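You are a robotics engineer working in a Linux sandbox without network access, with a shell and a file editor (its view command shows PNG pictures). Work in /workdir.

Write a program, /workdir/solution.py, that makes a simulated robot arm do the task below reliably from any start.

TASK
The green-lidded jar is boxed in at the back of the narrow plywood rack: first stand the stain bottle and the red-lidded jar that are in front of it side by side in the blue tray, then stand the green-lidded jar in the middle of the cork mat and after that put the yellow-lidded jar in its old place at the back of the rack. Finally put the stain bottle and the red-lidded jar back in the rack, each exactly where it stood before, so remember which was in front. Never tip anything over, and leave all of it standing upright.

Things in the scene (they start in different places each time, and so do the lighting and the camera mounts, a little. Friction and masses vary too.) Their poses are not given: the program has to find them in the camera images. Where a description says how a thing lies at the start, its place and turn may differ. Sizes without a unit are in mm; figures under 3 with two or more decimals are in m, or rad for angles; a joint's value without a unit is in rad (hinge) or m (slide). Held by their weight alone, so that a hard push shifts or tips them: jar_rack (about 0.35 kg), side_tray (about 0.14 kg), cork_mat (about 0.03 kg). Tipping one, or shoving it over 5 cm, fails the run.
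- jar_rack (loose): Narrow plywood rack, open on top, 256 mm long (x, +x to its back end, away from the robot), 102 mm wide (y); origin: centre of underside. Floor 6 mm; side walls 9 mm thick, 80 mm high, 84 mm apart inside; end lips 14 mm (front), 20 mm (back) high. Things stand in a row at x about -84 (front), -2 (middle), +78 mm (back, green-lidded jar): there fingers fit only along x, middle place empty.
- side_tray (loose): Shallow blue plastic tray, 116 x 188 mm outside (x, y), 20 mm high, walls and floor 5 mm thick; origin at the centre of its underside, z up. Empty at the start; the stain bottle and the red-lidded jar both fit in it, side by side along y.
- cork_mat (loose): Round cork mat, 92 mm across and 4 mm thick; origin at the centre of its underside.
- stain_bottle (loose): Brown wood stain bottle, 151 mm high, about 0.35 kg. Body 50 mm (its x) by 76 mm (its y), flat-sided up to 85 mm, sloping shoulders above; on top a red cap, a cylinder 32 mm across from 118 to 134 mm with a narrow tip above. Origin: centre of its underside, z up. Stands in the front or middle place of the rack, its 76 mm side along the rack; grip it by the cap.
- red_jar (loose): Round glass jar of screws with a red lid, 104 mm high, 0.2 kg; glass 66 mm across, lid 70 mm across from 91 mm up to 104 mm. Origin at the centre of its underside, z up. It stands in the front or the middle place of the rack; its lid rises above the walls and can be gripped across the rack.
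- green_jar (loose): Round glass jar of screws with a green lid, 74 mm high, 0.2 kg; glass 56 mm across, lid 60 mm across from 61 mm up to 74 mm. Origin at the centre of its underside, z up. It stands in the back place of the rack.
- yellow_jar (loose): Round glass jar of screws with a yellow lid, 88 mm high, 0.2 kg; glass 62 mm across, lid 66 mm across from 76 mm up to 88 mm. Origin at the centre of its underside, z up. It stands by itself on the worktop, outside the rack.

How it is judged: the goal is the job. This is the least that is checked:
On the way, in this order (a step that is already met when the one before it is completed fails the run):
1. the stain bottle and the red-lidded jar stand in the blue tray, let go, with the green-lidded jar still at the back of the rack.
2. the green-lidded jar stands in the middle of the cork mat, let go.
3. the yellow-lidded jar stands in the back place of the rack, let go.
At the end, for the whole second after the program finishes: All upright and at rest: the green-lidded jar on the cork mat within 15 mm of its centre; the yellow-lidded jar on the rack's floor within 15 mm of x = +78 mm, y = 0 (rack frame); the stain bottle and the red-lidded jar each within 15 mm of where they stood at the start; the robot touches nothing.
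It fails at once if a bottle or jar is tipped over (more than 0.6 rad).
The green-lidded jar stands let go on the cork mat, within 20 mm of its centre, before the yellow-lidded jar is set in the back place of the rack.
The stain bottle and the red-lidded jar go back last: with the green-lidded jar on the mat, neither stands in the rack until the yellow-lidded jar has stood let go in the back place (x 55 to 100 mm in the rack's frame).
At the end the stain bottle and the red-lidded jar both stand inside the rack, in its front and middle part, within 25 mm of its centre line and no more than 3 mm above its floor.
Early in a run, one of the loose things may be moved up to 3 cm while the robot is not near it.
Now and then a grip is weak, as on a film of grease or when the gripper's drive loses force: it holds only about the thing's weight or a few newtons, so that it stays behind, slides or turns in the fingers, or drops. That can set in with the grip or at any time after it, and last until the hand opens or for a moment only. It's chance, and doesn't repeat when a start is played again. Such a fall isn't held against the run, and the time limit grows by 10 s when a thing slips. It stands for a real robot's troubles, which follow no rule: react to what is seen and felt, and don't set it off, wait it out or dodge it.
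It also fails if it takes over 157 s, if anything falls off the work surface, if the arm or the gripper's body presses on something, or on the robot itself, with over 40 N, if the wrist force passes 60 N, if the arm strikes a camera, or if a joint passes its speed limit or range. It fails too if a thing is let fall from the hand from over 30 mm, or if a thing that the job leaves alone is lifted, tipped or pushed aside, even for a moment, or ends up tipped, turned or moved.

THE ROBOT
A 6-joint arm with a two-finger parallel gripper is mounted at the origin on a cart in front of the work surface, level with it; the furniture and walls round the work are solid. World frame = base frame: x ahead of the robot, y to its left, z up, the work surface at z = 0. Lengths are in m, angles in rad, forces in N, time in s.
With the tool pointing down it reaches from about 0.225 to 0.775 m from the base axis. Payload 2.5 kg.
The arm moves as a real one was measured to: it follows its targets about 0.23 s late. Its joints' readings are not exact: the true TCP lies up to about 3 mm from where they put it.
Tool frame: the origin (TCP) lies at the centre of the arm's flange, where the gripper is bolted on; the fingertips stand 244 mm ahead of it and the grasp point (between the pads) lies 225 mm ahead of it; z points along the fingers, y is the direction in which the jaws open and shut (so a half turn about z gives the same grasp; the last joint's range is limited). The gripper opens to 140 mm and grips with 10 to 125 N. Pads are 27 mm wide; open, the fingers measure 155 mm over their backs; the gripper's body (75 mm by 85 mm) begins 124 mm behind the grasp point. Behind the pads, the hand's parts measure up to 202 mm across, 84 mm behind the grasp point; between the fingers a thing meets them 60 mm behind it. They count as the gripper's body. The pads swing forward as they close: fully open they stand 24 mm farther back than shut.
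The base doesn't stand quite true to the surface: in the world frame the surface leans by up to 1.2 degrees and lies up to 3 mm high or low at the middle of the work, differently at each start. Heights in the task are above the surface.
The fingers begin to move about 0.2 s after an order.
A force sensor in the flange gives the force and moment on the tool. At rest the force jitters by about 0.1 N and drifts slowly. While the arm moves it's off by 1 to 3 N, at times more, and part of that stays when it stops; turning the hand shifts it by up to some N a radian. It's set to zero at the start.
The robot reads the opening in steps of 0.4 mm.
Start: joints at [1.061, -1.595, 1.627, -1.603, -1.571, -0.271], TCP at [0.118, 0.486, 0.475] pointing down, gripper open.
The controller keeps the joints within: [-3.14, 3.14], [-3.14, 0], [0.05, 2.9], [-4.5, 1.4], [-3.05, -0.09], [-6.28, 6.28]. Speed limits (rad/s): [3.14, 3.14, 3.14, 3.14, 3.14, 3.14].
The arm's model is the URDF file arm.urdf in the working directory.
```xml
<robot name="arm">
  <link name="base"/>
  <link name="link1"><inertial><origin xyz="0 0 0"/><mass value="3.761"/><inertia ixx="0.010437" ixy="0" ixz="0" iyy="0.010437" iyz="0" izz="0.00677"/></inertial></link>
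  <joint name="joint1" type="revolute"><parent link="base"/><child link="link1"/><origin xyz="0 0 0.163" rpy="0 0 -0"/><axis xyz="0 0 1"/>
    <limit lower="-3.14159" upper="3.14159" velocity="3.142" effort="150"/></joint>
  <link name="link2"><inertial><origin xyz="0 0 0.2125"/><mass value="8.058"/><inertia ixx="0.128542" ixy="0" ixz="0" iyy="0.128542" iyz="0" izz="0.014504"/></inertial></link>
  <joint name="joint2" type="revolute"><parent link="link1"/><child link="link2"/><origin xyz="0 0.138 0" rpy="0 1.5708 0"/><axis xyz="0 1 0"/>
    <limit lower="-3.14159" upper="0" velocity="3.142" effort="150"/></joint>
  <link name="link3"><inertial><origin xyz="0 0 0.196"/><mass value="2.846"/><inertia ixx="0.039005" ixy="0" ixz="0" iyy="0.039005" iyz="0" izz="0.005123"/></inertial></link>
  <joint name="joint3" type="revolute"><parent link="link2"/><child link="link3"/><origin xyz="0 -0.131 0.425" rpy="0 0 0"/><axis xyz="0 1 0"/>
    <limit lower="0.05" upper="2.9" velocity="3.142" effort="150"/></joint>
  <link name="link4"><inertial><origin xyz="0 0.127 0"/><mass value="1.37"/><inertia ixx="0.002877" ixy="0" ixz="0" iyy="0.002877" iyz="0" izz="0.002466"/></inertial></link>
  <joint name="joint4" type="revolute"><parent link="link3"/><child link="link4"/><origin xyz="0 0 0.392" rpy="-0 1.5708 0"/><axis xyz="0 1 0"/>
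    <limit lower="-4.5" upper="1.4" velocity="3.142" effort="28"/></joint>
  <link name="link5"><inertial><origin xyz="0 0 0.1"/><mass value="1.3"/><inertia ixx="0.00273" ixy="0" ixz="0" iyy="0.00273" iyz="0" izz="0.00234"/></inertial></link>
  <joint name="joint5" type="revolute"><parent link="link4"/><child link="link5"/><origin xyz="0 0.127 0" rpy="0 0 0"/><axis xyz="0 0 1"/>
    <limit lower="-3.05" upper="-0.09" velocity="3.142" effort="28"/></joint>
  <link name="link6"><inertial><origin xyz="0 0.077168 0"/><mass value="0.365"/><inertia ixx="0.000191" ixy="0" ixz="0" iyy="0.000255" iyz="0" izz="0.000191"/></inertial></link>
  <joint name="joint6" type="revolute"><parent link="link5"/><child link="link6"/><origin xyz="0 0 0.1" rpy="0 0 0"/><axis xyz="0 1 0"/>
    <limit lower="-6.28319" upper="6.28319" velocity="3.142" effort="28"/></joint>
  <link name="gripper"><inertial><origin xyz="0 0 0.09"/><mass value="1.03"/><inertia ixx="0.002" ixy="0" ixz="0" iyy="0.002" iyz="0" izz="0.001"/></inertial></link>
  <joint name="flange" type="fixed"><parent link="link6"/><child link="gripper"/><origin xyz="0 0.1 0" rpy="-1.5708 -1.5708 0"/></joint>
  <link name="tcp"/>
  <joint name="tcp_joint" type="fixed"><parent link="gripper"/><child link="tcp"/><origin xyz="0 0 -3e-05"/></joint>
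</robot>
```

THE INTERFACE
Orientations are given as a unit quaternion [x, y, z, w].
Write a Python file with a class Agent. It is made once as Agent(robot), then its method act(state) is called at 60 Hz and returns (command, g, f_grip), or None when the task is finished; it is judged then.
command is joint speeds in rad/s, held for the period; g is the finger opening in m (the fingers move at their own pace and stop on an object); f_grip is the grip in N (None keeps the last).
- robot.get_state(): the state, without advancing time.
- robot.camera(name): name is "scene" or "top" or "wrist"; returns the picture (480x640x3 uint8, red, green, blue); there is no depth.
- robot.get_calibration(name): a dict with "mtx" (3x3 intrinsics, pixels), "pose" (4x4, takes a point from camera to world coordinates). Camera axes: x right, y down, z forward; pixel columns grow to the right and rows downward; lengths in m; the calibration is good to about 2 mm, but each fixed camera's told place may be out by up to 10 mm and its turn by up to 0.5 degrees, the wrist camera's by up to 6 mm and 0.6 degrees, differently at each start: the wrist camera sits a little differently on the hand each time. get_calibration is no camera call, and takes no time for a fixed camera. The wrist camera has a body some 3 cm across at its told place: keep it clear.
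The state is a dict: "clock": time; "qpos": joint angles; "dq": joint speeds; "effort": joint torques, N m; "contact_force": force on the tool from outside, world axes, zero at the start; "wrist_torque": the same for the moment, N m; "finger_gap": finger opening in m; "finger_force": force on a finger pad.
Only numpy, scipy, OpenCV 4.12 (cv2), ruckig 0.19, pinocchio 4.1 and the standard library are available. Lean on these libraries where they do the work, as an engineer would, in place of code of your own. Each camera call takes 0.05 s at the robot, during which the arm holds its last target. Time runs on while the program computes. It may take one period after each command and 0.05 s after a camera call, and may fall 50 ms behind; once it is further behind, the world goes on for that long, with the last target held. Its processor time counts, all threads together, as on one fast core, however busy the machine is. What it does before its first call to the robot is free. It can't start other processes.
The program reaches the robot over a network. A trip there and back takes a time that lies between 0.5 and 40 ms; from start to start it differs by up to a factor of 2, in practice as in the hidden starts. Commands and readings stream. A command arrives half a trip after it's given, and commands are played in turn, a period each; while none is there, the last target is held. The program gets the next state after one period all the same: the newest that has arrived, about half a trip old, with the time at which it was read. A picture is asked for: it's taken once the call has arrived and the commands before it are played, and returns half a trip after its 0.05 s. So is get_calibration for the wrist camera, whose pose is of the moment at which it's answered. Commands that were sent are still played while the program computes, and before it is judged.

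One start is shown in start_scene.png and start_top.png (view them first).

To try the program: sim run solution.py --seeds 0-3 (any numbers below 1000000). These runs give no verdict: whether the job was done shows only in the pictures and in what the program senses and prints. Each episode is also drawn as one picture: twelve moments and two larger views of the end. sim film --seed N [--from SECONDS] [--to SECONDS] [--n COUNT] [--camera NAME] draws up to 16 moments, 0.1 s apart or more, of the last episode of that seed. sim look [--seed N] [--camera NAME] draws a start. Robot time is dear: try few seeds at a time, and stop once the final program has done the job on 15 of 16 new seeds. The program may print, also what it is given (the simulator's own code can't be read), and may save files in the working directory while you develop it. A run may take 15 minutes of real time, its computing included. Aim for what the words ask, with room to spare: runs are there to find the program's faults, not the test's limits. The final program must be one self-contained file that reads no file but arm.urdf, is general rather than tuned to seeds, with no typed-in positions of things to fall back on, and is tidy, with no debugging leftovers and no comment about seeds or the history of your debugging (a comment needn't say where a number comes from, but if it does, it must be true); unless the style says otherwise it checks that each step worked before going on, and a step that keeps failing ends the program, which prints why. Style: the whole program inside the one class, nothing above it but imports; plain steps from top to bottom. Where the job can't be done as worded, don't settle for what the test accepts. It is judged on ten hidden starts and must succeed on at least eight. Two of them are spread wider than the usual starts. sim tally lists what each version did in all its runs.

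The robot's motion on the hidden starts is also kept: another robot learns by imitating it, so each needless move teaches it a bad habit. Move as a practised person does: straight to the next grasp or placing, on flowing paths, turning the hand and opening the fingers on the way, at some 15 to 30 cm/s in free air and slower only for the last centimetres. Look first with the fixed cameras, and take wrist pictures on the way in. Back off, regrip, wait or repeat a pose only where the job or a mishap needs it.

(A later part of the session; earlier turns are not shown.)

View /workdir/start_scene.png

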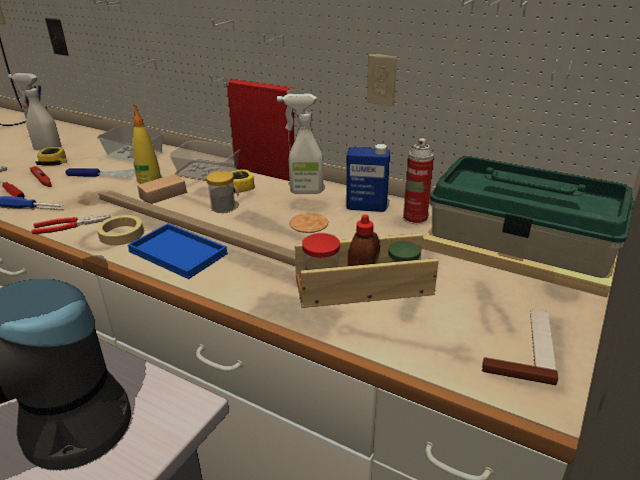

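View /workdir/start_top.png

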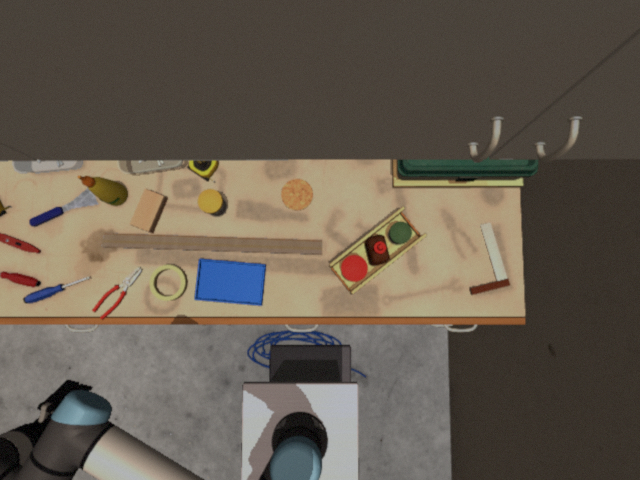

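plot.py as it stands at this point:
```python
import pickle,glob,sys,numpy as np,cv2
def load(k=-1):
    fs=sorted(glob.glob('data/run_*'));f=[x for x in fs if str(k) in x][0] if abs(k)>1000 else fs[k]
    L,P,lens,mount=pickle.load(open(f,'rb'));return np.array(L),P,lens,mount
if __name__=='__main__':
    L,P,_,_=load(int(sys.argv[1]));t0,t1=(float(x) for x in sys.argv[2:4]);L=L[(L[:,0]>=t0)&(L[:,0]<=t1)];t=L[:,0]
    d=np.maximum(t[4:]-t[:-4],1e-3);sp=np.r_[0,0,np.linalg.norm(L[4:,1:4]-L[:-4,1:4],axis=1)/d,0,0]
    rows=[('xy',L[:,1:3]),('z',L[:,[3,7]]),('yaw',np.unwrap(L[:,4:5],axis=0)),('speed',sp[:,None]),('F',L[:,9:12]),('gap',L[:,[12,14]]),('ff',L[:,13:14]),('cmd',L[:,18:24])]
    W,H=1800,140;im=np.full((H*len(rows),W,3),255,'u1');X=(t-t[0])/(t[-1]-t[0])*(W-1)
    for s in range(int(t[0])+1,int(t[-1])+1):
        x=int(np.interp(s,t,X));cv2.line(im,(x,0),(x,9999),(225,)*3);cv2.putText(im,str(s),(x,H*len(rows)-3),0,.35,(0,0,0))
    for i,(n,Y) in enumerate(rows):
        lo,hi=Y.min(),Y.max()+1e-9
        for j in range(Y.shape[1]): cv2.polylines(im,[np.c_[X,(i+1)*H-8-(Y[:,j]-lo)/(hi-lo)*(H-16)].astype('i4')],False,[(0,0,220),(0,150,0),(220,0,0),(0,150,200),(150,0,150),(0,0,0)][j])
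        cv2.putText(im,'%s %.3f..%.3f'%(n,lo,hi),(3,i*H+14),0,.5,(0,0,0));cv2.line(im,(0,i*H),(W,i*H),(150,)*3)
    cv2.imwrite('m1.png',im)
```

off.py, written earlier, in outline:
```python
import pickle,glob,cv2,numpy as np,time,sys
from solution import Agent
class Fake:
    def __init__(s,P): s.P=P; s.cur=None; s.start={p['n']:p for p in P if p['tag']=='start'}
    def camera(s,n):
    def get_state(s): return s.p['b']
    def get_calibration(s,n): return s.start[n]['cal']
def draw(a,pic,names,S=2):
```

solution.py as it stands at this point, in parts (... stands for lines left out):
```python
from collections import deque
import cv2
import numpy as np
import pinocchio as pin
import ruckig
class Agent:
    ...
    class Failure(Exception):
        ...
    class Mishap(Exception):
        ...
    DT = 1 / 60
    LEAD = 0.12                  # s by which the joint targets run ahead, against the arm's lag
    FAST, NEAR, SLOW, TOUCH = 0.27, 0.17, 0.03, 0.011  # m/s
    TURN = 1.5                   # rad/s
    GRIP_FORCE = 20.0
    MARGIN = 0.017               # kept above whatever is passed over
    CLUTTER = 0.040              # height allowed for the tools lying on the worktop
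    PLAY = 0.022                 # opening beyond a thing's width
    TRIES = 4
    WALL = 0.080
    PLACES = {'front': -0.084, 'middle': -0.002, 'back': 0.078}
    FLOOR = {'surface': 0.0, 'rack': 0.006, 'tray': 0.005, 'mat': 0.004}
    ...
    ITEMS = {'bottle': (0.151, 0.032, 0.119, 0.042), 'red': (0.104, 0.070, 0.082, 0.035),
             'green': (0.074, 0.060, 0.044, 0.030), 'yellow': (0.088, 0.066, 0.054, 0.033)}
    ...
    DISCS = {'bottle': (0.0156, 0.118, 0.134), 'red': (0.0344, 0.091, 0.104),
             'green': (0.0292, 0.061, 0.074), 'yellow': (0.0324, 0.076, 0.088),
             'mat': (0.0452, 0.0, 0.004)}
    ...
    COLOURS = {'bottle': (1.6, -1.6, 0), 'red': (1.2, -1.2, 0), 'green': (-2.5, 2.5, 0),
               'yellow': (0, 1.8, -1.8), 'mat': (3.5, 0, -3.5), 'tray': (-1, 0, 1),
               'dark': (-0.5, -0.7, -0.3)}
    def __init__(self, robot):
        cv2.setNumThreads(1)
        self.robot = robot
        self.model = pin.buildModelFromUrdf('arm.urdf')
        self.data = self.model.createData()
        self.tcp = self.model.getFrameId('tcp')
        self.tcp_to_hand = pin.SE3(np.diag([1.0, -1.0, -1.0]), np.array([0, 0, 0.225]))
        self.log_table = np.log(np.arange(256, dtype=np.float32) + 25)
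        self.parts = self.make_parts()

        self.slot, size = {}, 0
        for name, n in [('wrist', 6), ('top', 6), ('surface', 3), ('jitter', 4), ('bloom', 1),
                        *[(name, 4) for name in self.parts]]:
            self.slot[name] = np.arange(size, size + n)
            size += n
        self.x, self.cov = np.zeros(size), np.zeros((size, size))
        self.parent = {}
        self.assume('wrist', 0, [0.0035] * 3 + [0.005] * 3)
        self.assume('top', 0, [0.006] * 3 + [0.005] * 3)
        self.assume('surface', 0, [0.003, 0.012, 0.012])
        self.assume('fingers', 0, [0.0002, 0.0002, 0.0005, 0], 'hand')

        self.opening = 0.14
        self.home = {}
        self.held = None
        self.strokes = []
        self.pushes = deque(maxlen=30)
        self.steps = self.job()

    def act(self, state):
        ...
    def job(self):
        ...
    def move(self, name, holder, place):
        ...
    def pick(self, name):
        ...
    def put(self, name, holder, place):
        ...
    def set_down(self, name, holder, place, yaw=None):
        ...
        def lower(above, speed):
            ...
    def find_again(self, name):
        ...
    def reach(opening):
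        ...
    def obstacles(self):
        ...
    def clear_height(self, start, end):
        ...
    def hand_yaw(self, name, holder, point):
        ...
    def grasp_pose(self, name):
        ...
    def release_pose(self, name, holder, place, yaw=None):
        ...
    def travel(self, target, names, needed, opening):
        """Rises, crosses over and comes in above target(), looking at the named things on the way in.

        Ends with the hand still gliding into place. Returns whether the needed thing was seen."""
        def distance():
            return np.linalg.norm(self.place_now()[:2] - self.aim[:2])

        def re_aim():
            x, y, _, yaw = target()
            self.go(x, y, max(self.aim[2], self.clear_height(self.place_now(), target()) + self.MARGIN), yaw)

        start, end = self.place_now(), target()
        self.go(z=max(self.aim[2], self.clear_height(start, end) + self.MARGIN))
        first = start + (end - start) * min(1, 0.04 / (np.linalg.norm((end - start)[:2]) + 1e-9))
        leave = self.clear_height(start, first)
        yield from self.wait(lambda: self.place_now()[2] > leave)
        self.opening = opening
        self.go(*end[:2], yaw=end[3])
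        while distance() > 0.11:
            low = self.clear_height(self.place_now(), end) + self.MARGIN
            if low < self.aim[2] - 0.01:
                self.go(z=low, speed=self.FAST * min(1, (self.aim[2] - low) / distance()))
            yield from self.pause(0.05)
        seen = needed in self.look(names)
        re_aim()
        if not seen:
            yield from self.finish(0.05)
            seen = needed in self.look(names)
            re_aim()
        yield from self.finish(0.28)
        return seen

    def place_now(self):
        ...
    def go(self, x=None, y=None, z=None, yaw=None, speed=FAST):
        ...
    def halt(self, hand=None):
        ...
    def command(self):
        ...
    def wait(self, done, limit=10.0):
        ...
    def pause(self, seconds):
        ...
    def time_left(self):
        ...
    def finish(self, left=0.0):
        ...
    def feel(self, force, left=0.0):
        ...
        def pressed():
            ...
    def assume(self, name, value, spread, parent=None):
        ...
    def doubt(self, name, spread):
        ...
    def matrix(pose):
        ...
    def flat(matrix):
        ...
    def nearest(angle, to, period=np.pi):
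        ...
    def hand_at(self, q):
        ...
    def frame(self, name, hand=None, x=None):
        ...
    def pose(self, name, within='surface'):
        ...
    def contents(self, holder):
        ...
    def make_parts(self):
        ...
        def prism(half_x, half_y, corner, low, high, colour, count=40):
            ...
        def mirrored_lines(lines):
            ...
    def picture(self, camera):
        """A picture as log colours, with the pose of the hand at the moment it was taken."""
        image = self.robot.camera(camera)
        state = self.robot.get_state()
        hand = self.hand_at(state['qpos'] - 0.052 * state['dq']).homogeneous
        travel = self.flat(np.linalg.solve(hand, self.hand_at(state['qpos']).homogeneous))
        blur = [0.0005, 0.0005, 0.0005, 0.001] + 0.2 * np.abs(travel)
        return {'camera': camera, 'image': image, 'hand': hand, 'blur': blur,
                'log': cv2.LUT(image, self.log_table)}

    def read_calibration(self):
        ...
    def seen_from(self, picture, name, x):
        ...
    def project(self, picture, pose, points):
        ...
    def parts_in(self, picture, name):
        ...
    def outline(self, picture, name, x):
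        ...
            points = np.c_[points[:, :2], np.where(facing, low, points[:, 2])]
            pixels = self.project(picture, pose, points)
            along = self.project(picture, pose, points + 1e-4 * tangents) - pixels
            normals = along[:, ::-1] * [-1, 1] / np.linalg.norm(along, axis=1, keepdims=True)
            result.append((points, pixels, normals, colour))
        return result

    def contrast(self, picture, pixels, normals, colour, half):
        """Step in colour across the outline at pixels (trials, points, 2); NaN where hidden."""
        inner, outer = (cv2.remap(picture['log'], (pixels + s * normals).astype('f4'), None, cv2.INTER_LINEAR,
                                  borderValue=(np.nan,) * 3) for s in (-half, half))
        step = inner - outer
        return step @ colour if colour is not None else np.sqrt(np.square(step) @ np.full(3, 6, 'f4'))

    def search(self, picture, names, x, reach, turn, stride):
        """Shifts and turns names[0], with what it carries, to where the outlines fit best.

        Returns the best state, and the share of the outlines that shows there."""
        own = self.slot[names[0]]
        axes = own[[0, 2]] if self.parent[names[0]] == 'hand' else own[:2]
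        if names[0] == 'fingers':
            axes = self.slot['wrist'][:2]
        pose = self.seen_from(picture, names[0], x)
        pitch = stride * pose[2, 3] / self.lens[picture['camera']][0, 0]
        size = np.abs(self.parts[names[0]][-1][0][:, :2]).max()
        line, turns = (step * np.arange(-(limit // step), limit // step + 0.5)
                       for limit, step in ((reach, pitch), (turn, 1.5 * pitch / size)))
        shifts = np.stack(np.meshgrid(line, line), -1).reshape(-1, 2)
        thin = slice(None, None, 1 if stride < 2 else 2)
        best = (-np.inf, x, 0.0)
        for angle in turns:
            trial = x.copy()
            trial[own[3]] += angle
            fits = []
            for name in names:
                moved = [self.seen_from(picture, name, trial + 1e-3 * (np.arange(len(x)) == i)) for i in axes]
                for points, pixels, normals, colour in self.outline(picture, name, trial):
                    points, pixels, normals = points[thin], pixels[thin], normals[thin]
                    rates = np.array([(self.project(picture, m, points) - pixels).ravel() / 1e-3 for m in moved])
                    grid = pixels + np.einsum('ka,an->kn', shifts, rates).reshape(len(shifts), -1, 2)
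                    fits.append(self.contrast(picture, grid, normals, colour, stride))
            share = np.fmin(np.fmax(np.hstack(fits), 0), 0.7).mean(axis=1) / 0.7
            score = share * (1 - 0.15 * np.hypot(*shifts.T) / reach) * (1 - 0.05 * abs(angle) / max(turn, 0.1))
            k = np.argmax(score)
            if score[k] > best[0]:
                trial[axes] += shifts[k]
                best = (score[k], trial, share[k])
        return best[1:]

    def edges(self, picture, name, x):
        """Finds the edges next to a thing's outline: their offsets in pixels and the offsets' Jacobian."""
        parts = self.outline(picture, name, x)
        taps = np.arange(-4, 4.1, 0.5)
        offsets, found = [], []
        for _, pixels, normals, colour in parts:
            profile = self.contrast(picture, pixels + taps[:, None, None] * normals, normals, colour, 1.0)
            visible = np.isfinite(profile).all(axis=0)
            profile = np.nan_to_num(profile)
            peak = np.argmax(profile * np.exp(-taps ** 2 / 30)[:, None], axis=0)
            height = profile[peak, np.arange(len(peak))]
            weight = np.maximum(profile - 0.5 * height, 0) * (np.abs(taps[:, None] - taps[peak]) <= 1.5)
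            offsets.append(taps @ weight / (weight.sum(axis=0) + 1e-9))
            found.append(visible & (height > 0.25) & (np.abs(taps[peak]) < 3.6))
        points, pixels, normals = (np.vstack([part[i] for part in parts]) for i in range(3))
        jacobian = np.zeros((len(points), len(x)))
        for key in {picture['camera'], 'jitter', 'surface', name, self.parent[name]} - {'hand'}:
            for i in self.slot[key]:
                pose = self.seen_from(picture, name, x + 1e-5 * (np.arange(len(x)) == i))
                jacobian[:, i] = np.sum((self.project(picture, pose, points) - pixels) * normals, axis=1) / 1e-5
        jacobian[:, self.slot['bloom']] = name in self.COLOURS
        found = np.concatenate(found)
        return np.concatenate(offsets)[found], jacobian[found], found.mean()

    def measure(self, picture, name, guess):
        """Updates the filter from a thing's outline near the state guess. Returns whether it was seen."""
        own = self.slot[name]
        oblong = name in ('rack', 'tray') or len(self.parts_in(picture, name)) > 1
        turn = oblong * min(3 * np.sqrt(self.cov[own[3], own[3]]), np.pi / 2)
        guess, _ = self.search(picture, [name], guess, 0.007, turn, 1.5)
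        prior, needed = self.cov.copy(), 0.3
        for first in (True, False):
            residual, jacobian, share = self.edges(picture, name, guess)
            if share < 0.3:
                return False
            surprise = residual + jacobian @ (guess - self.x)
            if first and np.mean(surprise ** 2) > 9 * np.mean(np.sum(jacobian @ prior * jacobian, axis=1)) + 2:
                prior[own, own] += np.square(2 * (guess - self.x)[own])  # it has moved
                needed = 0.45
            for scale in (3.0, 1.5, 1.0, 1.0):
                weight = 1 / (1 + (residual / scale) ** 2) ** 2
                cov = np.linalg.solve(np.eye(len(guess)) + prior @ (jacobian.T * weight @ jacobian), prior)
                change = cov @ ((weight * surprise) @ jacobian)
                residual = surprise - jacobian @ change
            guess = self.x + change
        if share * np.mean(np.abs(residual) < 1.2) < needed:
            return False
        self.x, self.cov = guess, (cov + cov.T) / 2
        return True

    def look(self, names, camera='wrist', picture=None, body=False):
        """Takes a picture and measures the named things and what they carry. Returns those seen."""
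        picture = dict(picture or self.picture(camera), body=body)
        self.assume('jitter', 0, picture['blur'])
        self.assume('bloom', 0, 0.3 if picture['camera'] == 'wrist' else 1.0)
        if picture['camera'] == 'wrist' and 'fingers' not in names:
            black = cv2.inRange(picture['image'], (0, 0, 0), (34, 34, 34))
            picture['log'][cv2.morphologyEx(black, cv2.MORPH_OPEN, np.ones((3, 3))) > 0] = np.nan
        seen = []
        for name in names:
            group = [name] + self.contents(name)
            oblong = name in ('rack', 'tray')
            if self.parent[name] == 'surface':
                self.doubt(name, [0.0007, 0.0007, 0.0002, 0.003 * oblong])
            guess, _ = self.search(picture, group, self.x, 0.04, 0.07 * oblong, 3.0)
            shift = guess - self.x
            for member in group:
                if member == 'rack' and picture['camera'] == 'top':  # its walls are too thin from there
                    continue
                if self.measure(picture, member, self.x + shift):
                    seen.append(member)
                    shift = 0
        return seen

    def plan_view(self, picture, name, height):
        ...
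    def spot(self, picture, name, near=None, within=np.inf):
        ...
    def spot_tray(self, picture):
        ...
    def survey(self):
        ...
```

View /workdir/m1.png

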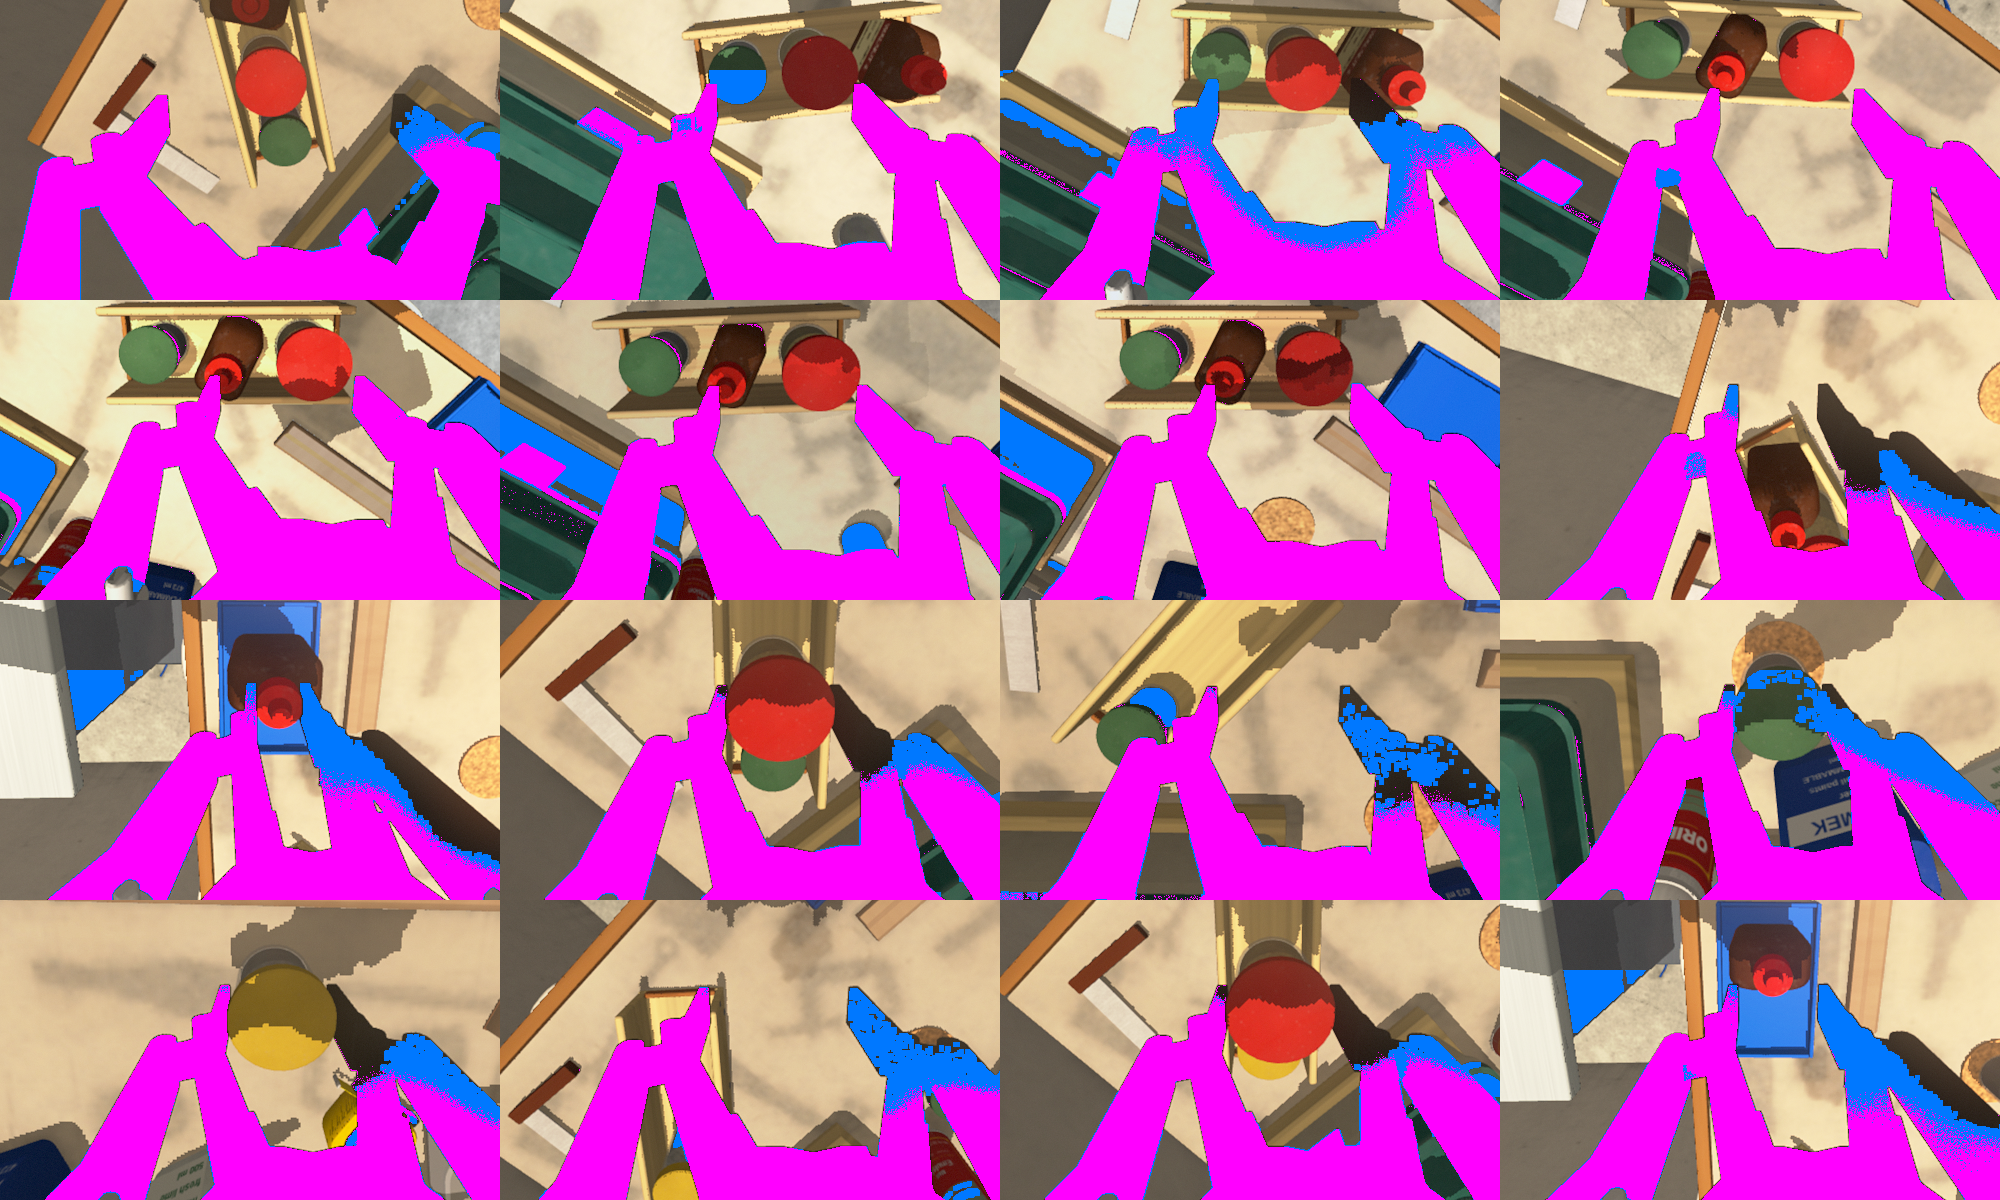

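```bash
cd /workdir; python - <<'E'
s=open('solution.py').read()
def rep(a,b):
    global s
    assert s.count(a)==1,(s.count(a),a)
    s=s.replace(a,b)
def span(a,b,new):
    global s
    i=s.index(a);j=s.index(b,i);s=s[:i]+new+s[j:]
rep("""'blur': blur,
""","""'blur': blur,
                'gap': state['finger_gap'],""")
rep("'gap': state['finger_gap'],                'log'","'gap': state['finger_gap'], 'log'")
span("        if picture['camera'] == 'wrist' and 'fingers' not in names:","        seen = []","")
rep("    def contrast(self",'''    def hand_solids(self, gap):
        """Corners of convex bodies that cover the hand at an opening."""
        y, z = gap / 2, -self.reach(gap)
        # cross sections: half width, inner and outer side, height
        tip, pad = (0.014, y, y + 0.008, z), (0.014, y, y + 0.010, z + 0.066)
        neck, knuckle = (0.015, y + 0.002, y + 0.016, z + 0.040), (0.020, y, y + 0.036, z + 0.072)
        palm, wrist = (0.022, 0.004, 0.064, 0.150), (0.039, 0.0, 0.045, 0.135)
        return [np.array([(sx * x, side * edge, height) for x, *edges, height in sections
                          for sx in (1, -1) for edge in edges])
                for sections in ((tip, pad), (neck, knuckle), (knuckle, palm), (palm, wrist)) for side in (1, -1)]

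    def masked(self, picture, names, x):
        """The picture with NaN wherever the hand or another thing may hide the named things."""
        if picture['camera'] != 'wrist' or names == ['fingers']:
            return picture
        solids = [(self.seen_from(picture, 'hand', x), corners) for corners in self.hand_solids(picture['gap'])]
        own = self.frame(names[0], picture['hand'], x)[2, 3] + self.parts[names[0]][0][0][0, 2]
        for other in set(self.ITEMS) - set(names):
            level = own - self.frame(other, picture['hand'], x)[2, 3]
            rims = [points[::2] for points, *_ in self.parts[other]]
            corners = rims + [np.c_[rim[:, :2], np.clip(level, 0, rim[:, 2])] for rim in rims]
            if level < rims[0][0, 2]:
                solids.append((self.seen_from(picture, other, x), np.vstack(corners) * [1.04, 1.04, 1]))
        hidden = np.zeros(picture['log'].shape[:2], 'u1')
        for pose, corners in solids:
            pixels = np.clip(self.project(picture, pose, corners), -2000, 2000)
            cv2.fillConvexPoly(hidden, cv2.convexHull(np.round(pixels).astype('i4')), 1)
        return dict(picture, log=cv2.copyTo(self.nothing, hidden, picture['log'].copy()))

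    def contrast(self''')
rep("        self.parts = self.make_parts()\n","        self.nothing = np.full((480, 640, 3), np.nan, 'f4')\n        self.parts = self.make_parts()\n")
rep("guess, _ = self.search(picture, group, self.x,","guess = self.search(self.masked(picture, group, self.x), group, self.x,")
rep("        guess, _ = self.search(picture, [name], guess","        picture = self.masked(picture, [name], guess)\n        guess = self.search(picture, [name], guess")
rep("""        \"\"\"Shifts and turns names[0], with what it carries, to where the outlines fit best.

        Returns the best state, and the share of the outlines that shows there.\"\"\"
""","""        \"\"\"The state in which names[0], with what it carries, is shifted and turned to fit the picture best.\"\"\"
""")
rep("best = (-np.inf, x, 0.0)","best, best_score = x, 0.0")
span("            share = np.fmin(np.fmax","    def edges","""            score = np.fmin(np.fmax(np.hstack(fits), 0), 0.7).mean(axis=1)
            score *= (1 - 0.15 * np.hypot(*shifts.T) / reach) * (1 - 0.05 * abs(angle) / max(turn, 0.1))
            k = np.argmax(score)
            if score[k] > best_score:
                trial[axes] += shifts[k]
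                best, best_score = trial, score[k]
        return best

""")
rep("""their offsets in pixels and the offsets' Jacobian.\"\"\"""","""their offsets in pixels and the offsets' Jacobian.

        Also returns how many points of the outline are in view, and how many there are.\"\"\"""")
rep("offsets, found = [], []","offsets, found, in_view = [], [], 0")
rep("            profile = np.nan_to_num(profile)\n","            in_view += visible.sum()\n            profile = np.nan_to_num(profile)\n")
rep("jacobian[found], found.mean()","jacobian[found], in_view, len(found)")
rep("prior, needed = self.cov.copy(), 0.3","prior, needed = self.cov.copy(), 0.25")
rep("""residual, jacobian, share = self.edges(picture, name, guess)
            if share < 0.3:""","""residual, jacobian, in_view, total = self.edges(picture, name, guess)
            if len(residual) < needed * total:""")
rep("needed = 0.45","needed = 0.35")
rep("if share * np.mean(np.abs(residual) < 1.2) < needed:","if np.sum(np.abs(residual) < 1.2) < max(needed * total, 0.45 * in_view):")
rep("""        while distance() > 0.11:""","""        towards_camera = np.array([np.cos(end[3]), np.sin(end[3])])
        while distance() > 0.11 or (self.place_now() - end)[:2] @ towards_camera > 0.04:  # else behind the hand""")
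rep("self.FAST * min(1, (self.aim[2] - low) / distance())","self.FAST * min(1, (self.aim[2] - low) / max(distance(), 0.01))")
open('solution.py','w').write(s)
E
cat > replay.py <<'E'
from plot import *
from off import draw
from solution import Agent
import time
np.set_printoptions(precision=1,suppress=True,linewidth=170)
def replay(tag,t0=0,t1=999,show=True):
  L,P,lens,mount=load(tag);a=Agent(None);a.lens,a.mount=lens,mount;ims=[]
  for p in P:
    if not t0<=p['t']<=t1: continue
    a.x,a.cov,a.parent=p['pre'][0].copy(),p['pre'][1].copy(),dict(p['pre'][2])
    pic=dict(p['pic'],log=cv2.LUT(p['pic']['image'],a.log_table),body=p['body']);pic.setdefault('gap',np.interp(p['t'],L[:,0],L[:,12]))
    t=time.process_time();seen=a.look(p['names'],picture=pic,body=p['body']);t=time.process_time()-t
    d={n:(a.x-p['pre'][0])[a.slot[n]]*1e3 for n in seen}
    if show: print('%.1f %.3f'%(p['t'],t),pic['camera'],p['names'],'' if seen==p['seen'] else 'WAS %s'%p['seen'],*['%s %s'%(k[:3],v) for k,v in d.items()])
    if pic['camera']=='top': continue
    m=np.isnan(a.masked(pic,[p['names'][-1]],a.x)['log'][...,0]);im=pic['image'].copy();im[m]=im[m]//2+np.array([0,30,110],'u1')
    im=cv2.resize(draw(a,dict(pic,image=im),seen,2)[160:960,240:1140],None,fx=.44,fy=.44,interpolation=cv2.INTER_AREA)
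    cv2.putText(im,'%.1f %s'%(p['t'],' '.join(n[:3] for n in seen)),(3,14),0,.5,(255,0,0),2);ims.append(im)
  while len(ims)%5: ims.append(ims[0]*0)
  cv2.imwrite('m2.png',np.vstack([np.hstack(ims[i:i+5]) for i in range(0,len(ims),5)])[...,::-1])
if __name__=='__main__': replay(int(sys.argv[1]),*map(float,sys.argv[2:4]))
E
python replay.py 226662779839;  python replay.py 226662779839 20 47.5 >/dev/null
```

View /workdir/m2.png

```text
0.0 0.027 top ['rack', 'tray', 'yellow', 'mat']  bot [  -0.3    1.3   -0.  -431.6] red [ 0.6 -0.8  0.   0. ] gre [-0.4 -0.6 -0.   0. ] tra [-1.4 -0.5  0.1 -1.2] yel [ 0.3  0.  -0.   0. ] mat [-1.2 -0.   0.1  0. ]
0.0 0.005 wrist ['fingers']  fin [-0. -0. -0.  0.]
3.2 0.021 wrist ['rack']  red [ 0. -0. -0.  0.]
3.8 0.024 wrist ['rack'] WAS ['rack', 'bottle', 'red', 'green'] rac [-0.9  0.8 -0.1  2.3] bot [ 1.4  0.3 -0.  -1.9] red [ 1.6 -0.2  0.1  0. ]
4.6 0.010 top ['tray', 'mat', 'yellow']  tra [ 0.   0.2 -0.1 -0.1] mat [-12.7  26.2   0.    0. ] yel [ 0.   0.1 -0.   0. ]
5.3 0.005 wrist ['red']  red [ 1.6 -0.  -0.4  0. ]
7.2 0.013 wrist ['red', 'tray']  red [-0.  -0.  -0.3  0. ] tra [-2.  -0.4  0.3  4.1]
7.7 0.015 wrist ['red', 'tray']  red [ 0.1 -0.   0.1  0. ] tra [0.2 0.5 0.  0.9]
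9.0 0.017 wrist ['tray']  tra [-0.1 -0.4  0.   0.9] red [0.2 0.9 0.  0. ]
11.2 0.017 wrist ['rack'] WAS ['rack', 'bottle', 'green'] rac [-0.4  0.2 -0.  -0.3]
11.8 0.029 wrist ['rack']  rac [-0.7 -0.4 -0.2 -0.6] bot [-0.1 -0.   0.  -7.2] gre [-0.2 -0.  -0.   0. ]
12.4 0.014 top ['tray', 'mat', 'yellow']  tra [-0.   0.1 -0.1 -1. ] red [ 0.  -0.1 -0.   0. ] mat [-0.1  0.1  0.   0. ] yel [-0.   0.2 -0.   0. ]
13.1 0.007 wrist ['bottle']  bot [  1.2   0.   -0.6 -11.3]
14.8 0.020 wrist ['bottle', 'tray']  bot [ 0.1 -0.  -0.  -0.1] tra [-0.4 -0.2  0.2  0.1] red [0.  0.3 0.1 0. ]
15.4 0.023 wrist ['bottle', 'tray']  bot [-0.  -0.  -0.1 -6.3] tra [-0.   0.3  0.2  0.5] red [ 0.  -0.   0.1  0. ]
16.9 0.022 wrist ['tray']  tra [ 0.1 -1.   0.1  1.1] bot [-0.2  1.6 -0.1 -0.7] red [ 0.  -0.   0.1  0. ]
19.0 0.017 wrist ['rack']  rac [ 0.1  0.2 -0.1 -0.1] gre [ 0.2 -0.  -0.   0. ]
19.6 0.023 wrist ['rack']  rac [-0.1  0.  -0.2  3.2] gre [-0.2  0.1  0.2  0. ]
20.2 0.017 top ['tray', 'mat', 'yellow']  tra [ 0.1  0.6 -0.  -0.9] bot [ 0.  -0.   0.   0.3] red [ 0. -0. -0.  0.] mat [-0.1 -0.1  0.   0. ] yel [ 0.  -0.2 -0.   0. ]
20.9 0.006 wrist ['green']  gre [-0.2  0.1 -0.2  0. ]
23.7 0.013 wrist ['green', 'mat']  gre [-0. -0.  0.  0.] mat [-0.4 -0.1  0.   0. ]
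24.3 0.013 wrist ['green', 'mat']  gre [-0.  0. -0.  0.] mat [-0.4  0.3  0.2  0. ]
25.7 0.014 wrist ['mat']  mat [-0.3 -0.6  0.1  0. ] gre [-0.3  0.4 -0.   0. ]
26.4 0.007 wrist ['yellow']  yel [ 0.3  0.  -0.4  0. ]
27.0 0.007 wrist ['yellow']  yel [-0.1 -0.5  0.2  0. ]
28.1 0.008 wrist ['yellow']  yel [ 0.5 -0.   0.2  0. ]
30.2 0.015 wrist ['yellow', 'rack']  yel [0.1 0.  0.1 0. ] rac [ 0.1  0.2 -0.2 -0.5]
30.8 0.014 wrist ['yellow', 'rack']  yel [ 0.  -0.   0.1  0. ]
32.4 0.024 wrist ['rack']  rac [-0.3  1.2 -0.2 -1.7] yel [1.4 0.1 0.1 0. ]
34.5 0.022 wrist ['tray']  tra [-0.2 -0.1  0.  -1.1] bot [0.1 0.1 0.  0.1] red [ 0.1  0.  -0.   0. ]
35.0 0.028 wrist ['tray']  tra [ 0.1  0.2  0.3 -2.1] bot [-0.  -0.2 -0.  14.8] red [-0.  -0.1  0.1  0. ]
36.1 0.008 wrist ['bottle']  bot [ -0.8  -0.   -0.2 -13.6]
37.9 0.017 wrist ['bottle', 'rack'] WAS ['bottle', 'rack', 'yellow'] bot [-0.   0.  -0.2 -0.5]
38.5 0.020 wrist ['bottle', 'rack'] WAS ['bottle', 'rack', 'yellow'] bot [-0.1  0.  -0.3  6.3] rac [ 0.  -0.7  0.   2. ]
40.7 0.025 wrist ['rack']  rac [-0.   0.4 -0.1 -1.1] bot [ 0.5 -0.   0.   0.5] yel [ 0.2 -0.   0.   0. ]
42.8 0.016 wrist ['tray']  tra [-0.  -0.  -0.3  1. ] red [ 0.  -0.1  0.   0. ]
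43.4 0.015 wrist ['tray']  tra [ 0.1  0.5 -0.   0.1] red [-0.   0.1 -0.   0. ]
44.4 0.006 wrist ['red']  red [-0.  -0.  -0.2  0. ]
46.3 0.020 wrist ['red', 'rack'] WAS ['red', 'rack'] red [-0.1 -0.  -0.5  0. ]
46.9 0.022 wrist ['red', 'rack'] WAS ['red', 'rack', 'bottle', 'yellow'] red [-0.1  0.  -0.2  0. ]
48.4 0.027 wrist ['rack'] WAS ['rack', 'bottle', 'red'] rac [-0.   0.8 -0.  -0.7] red [ 1.  -0.2  0.1  0. ]
```

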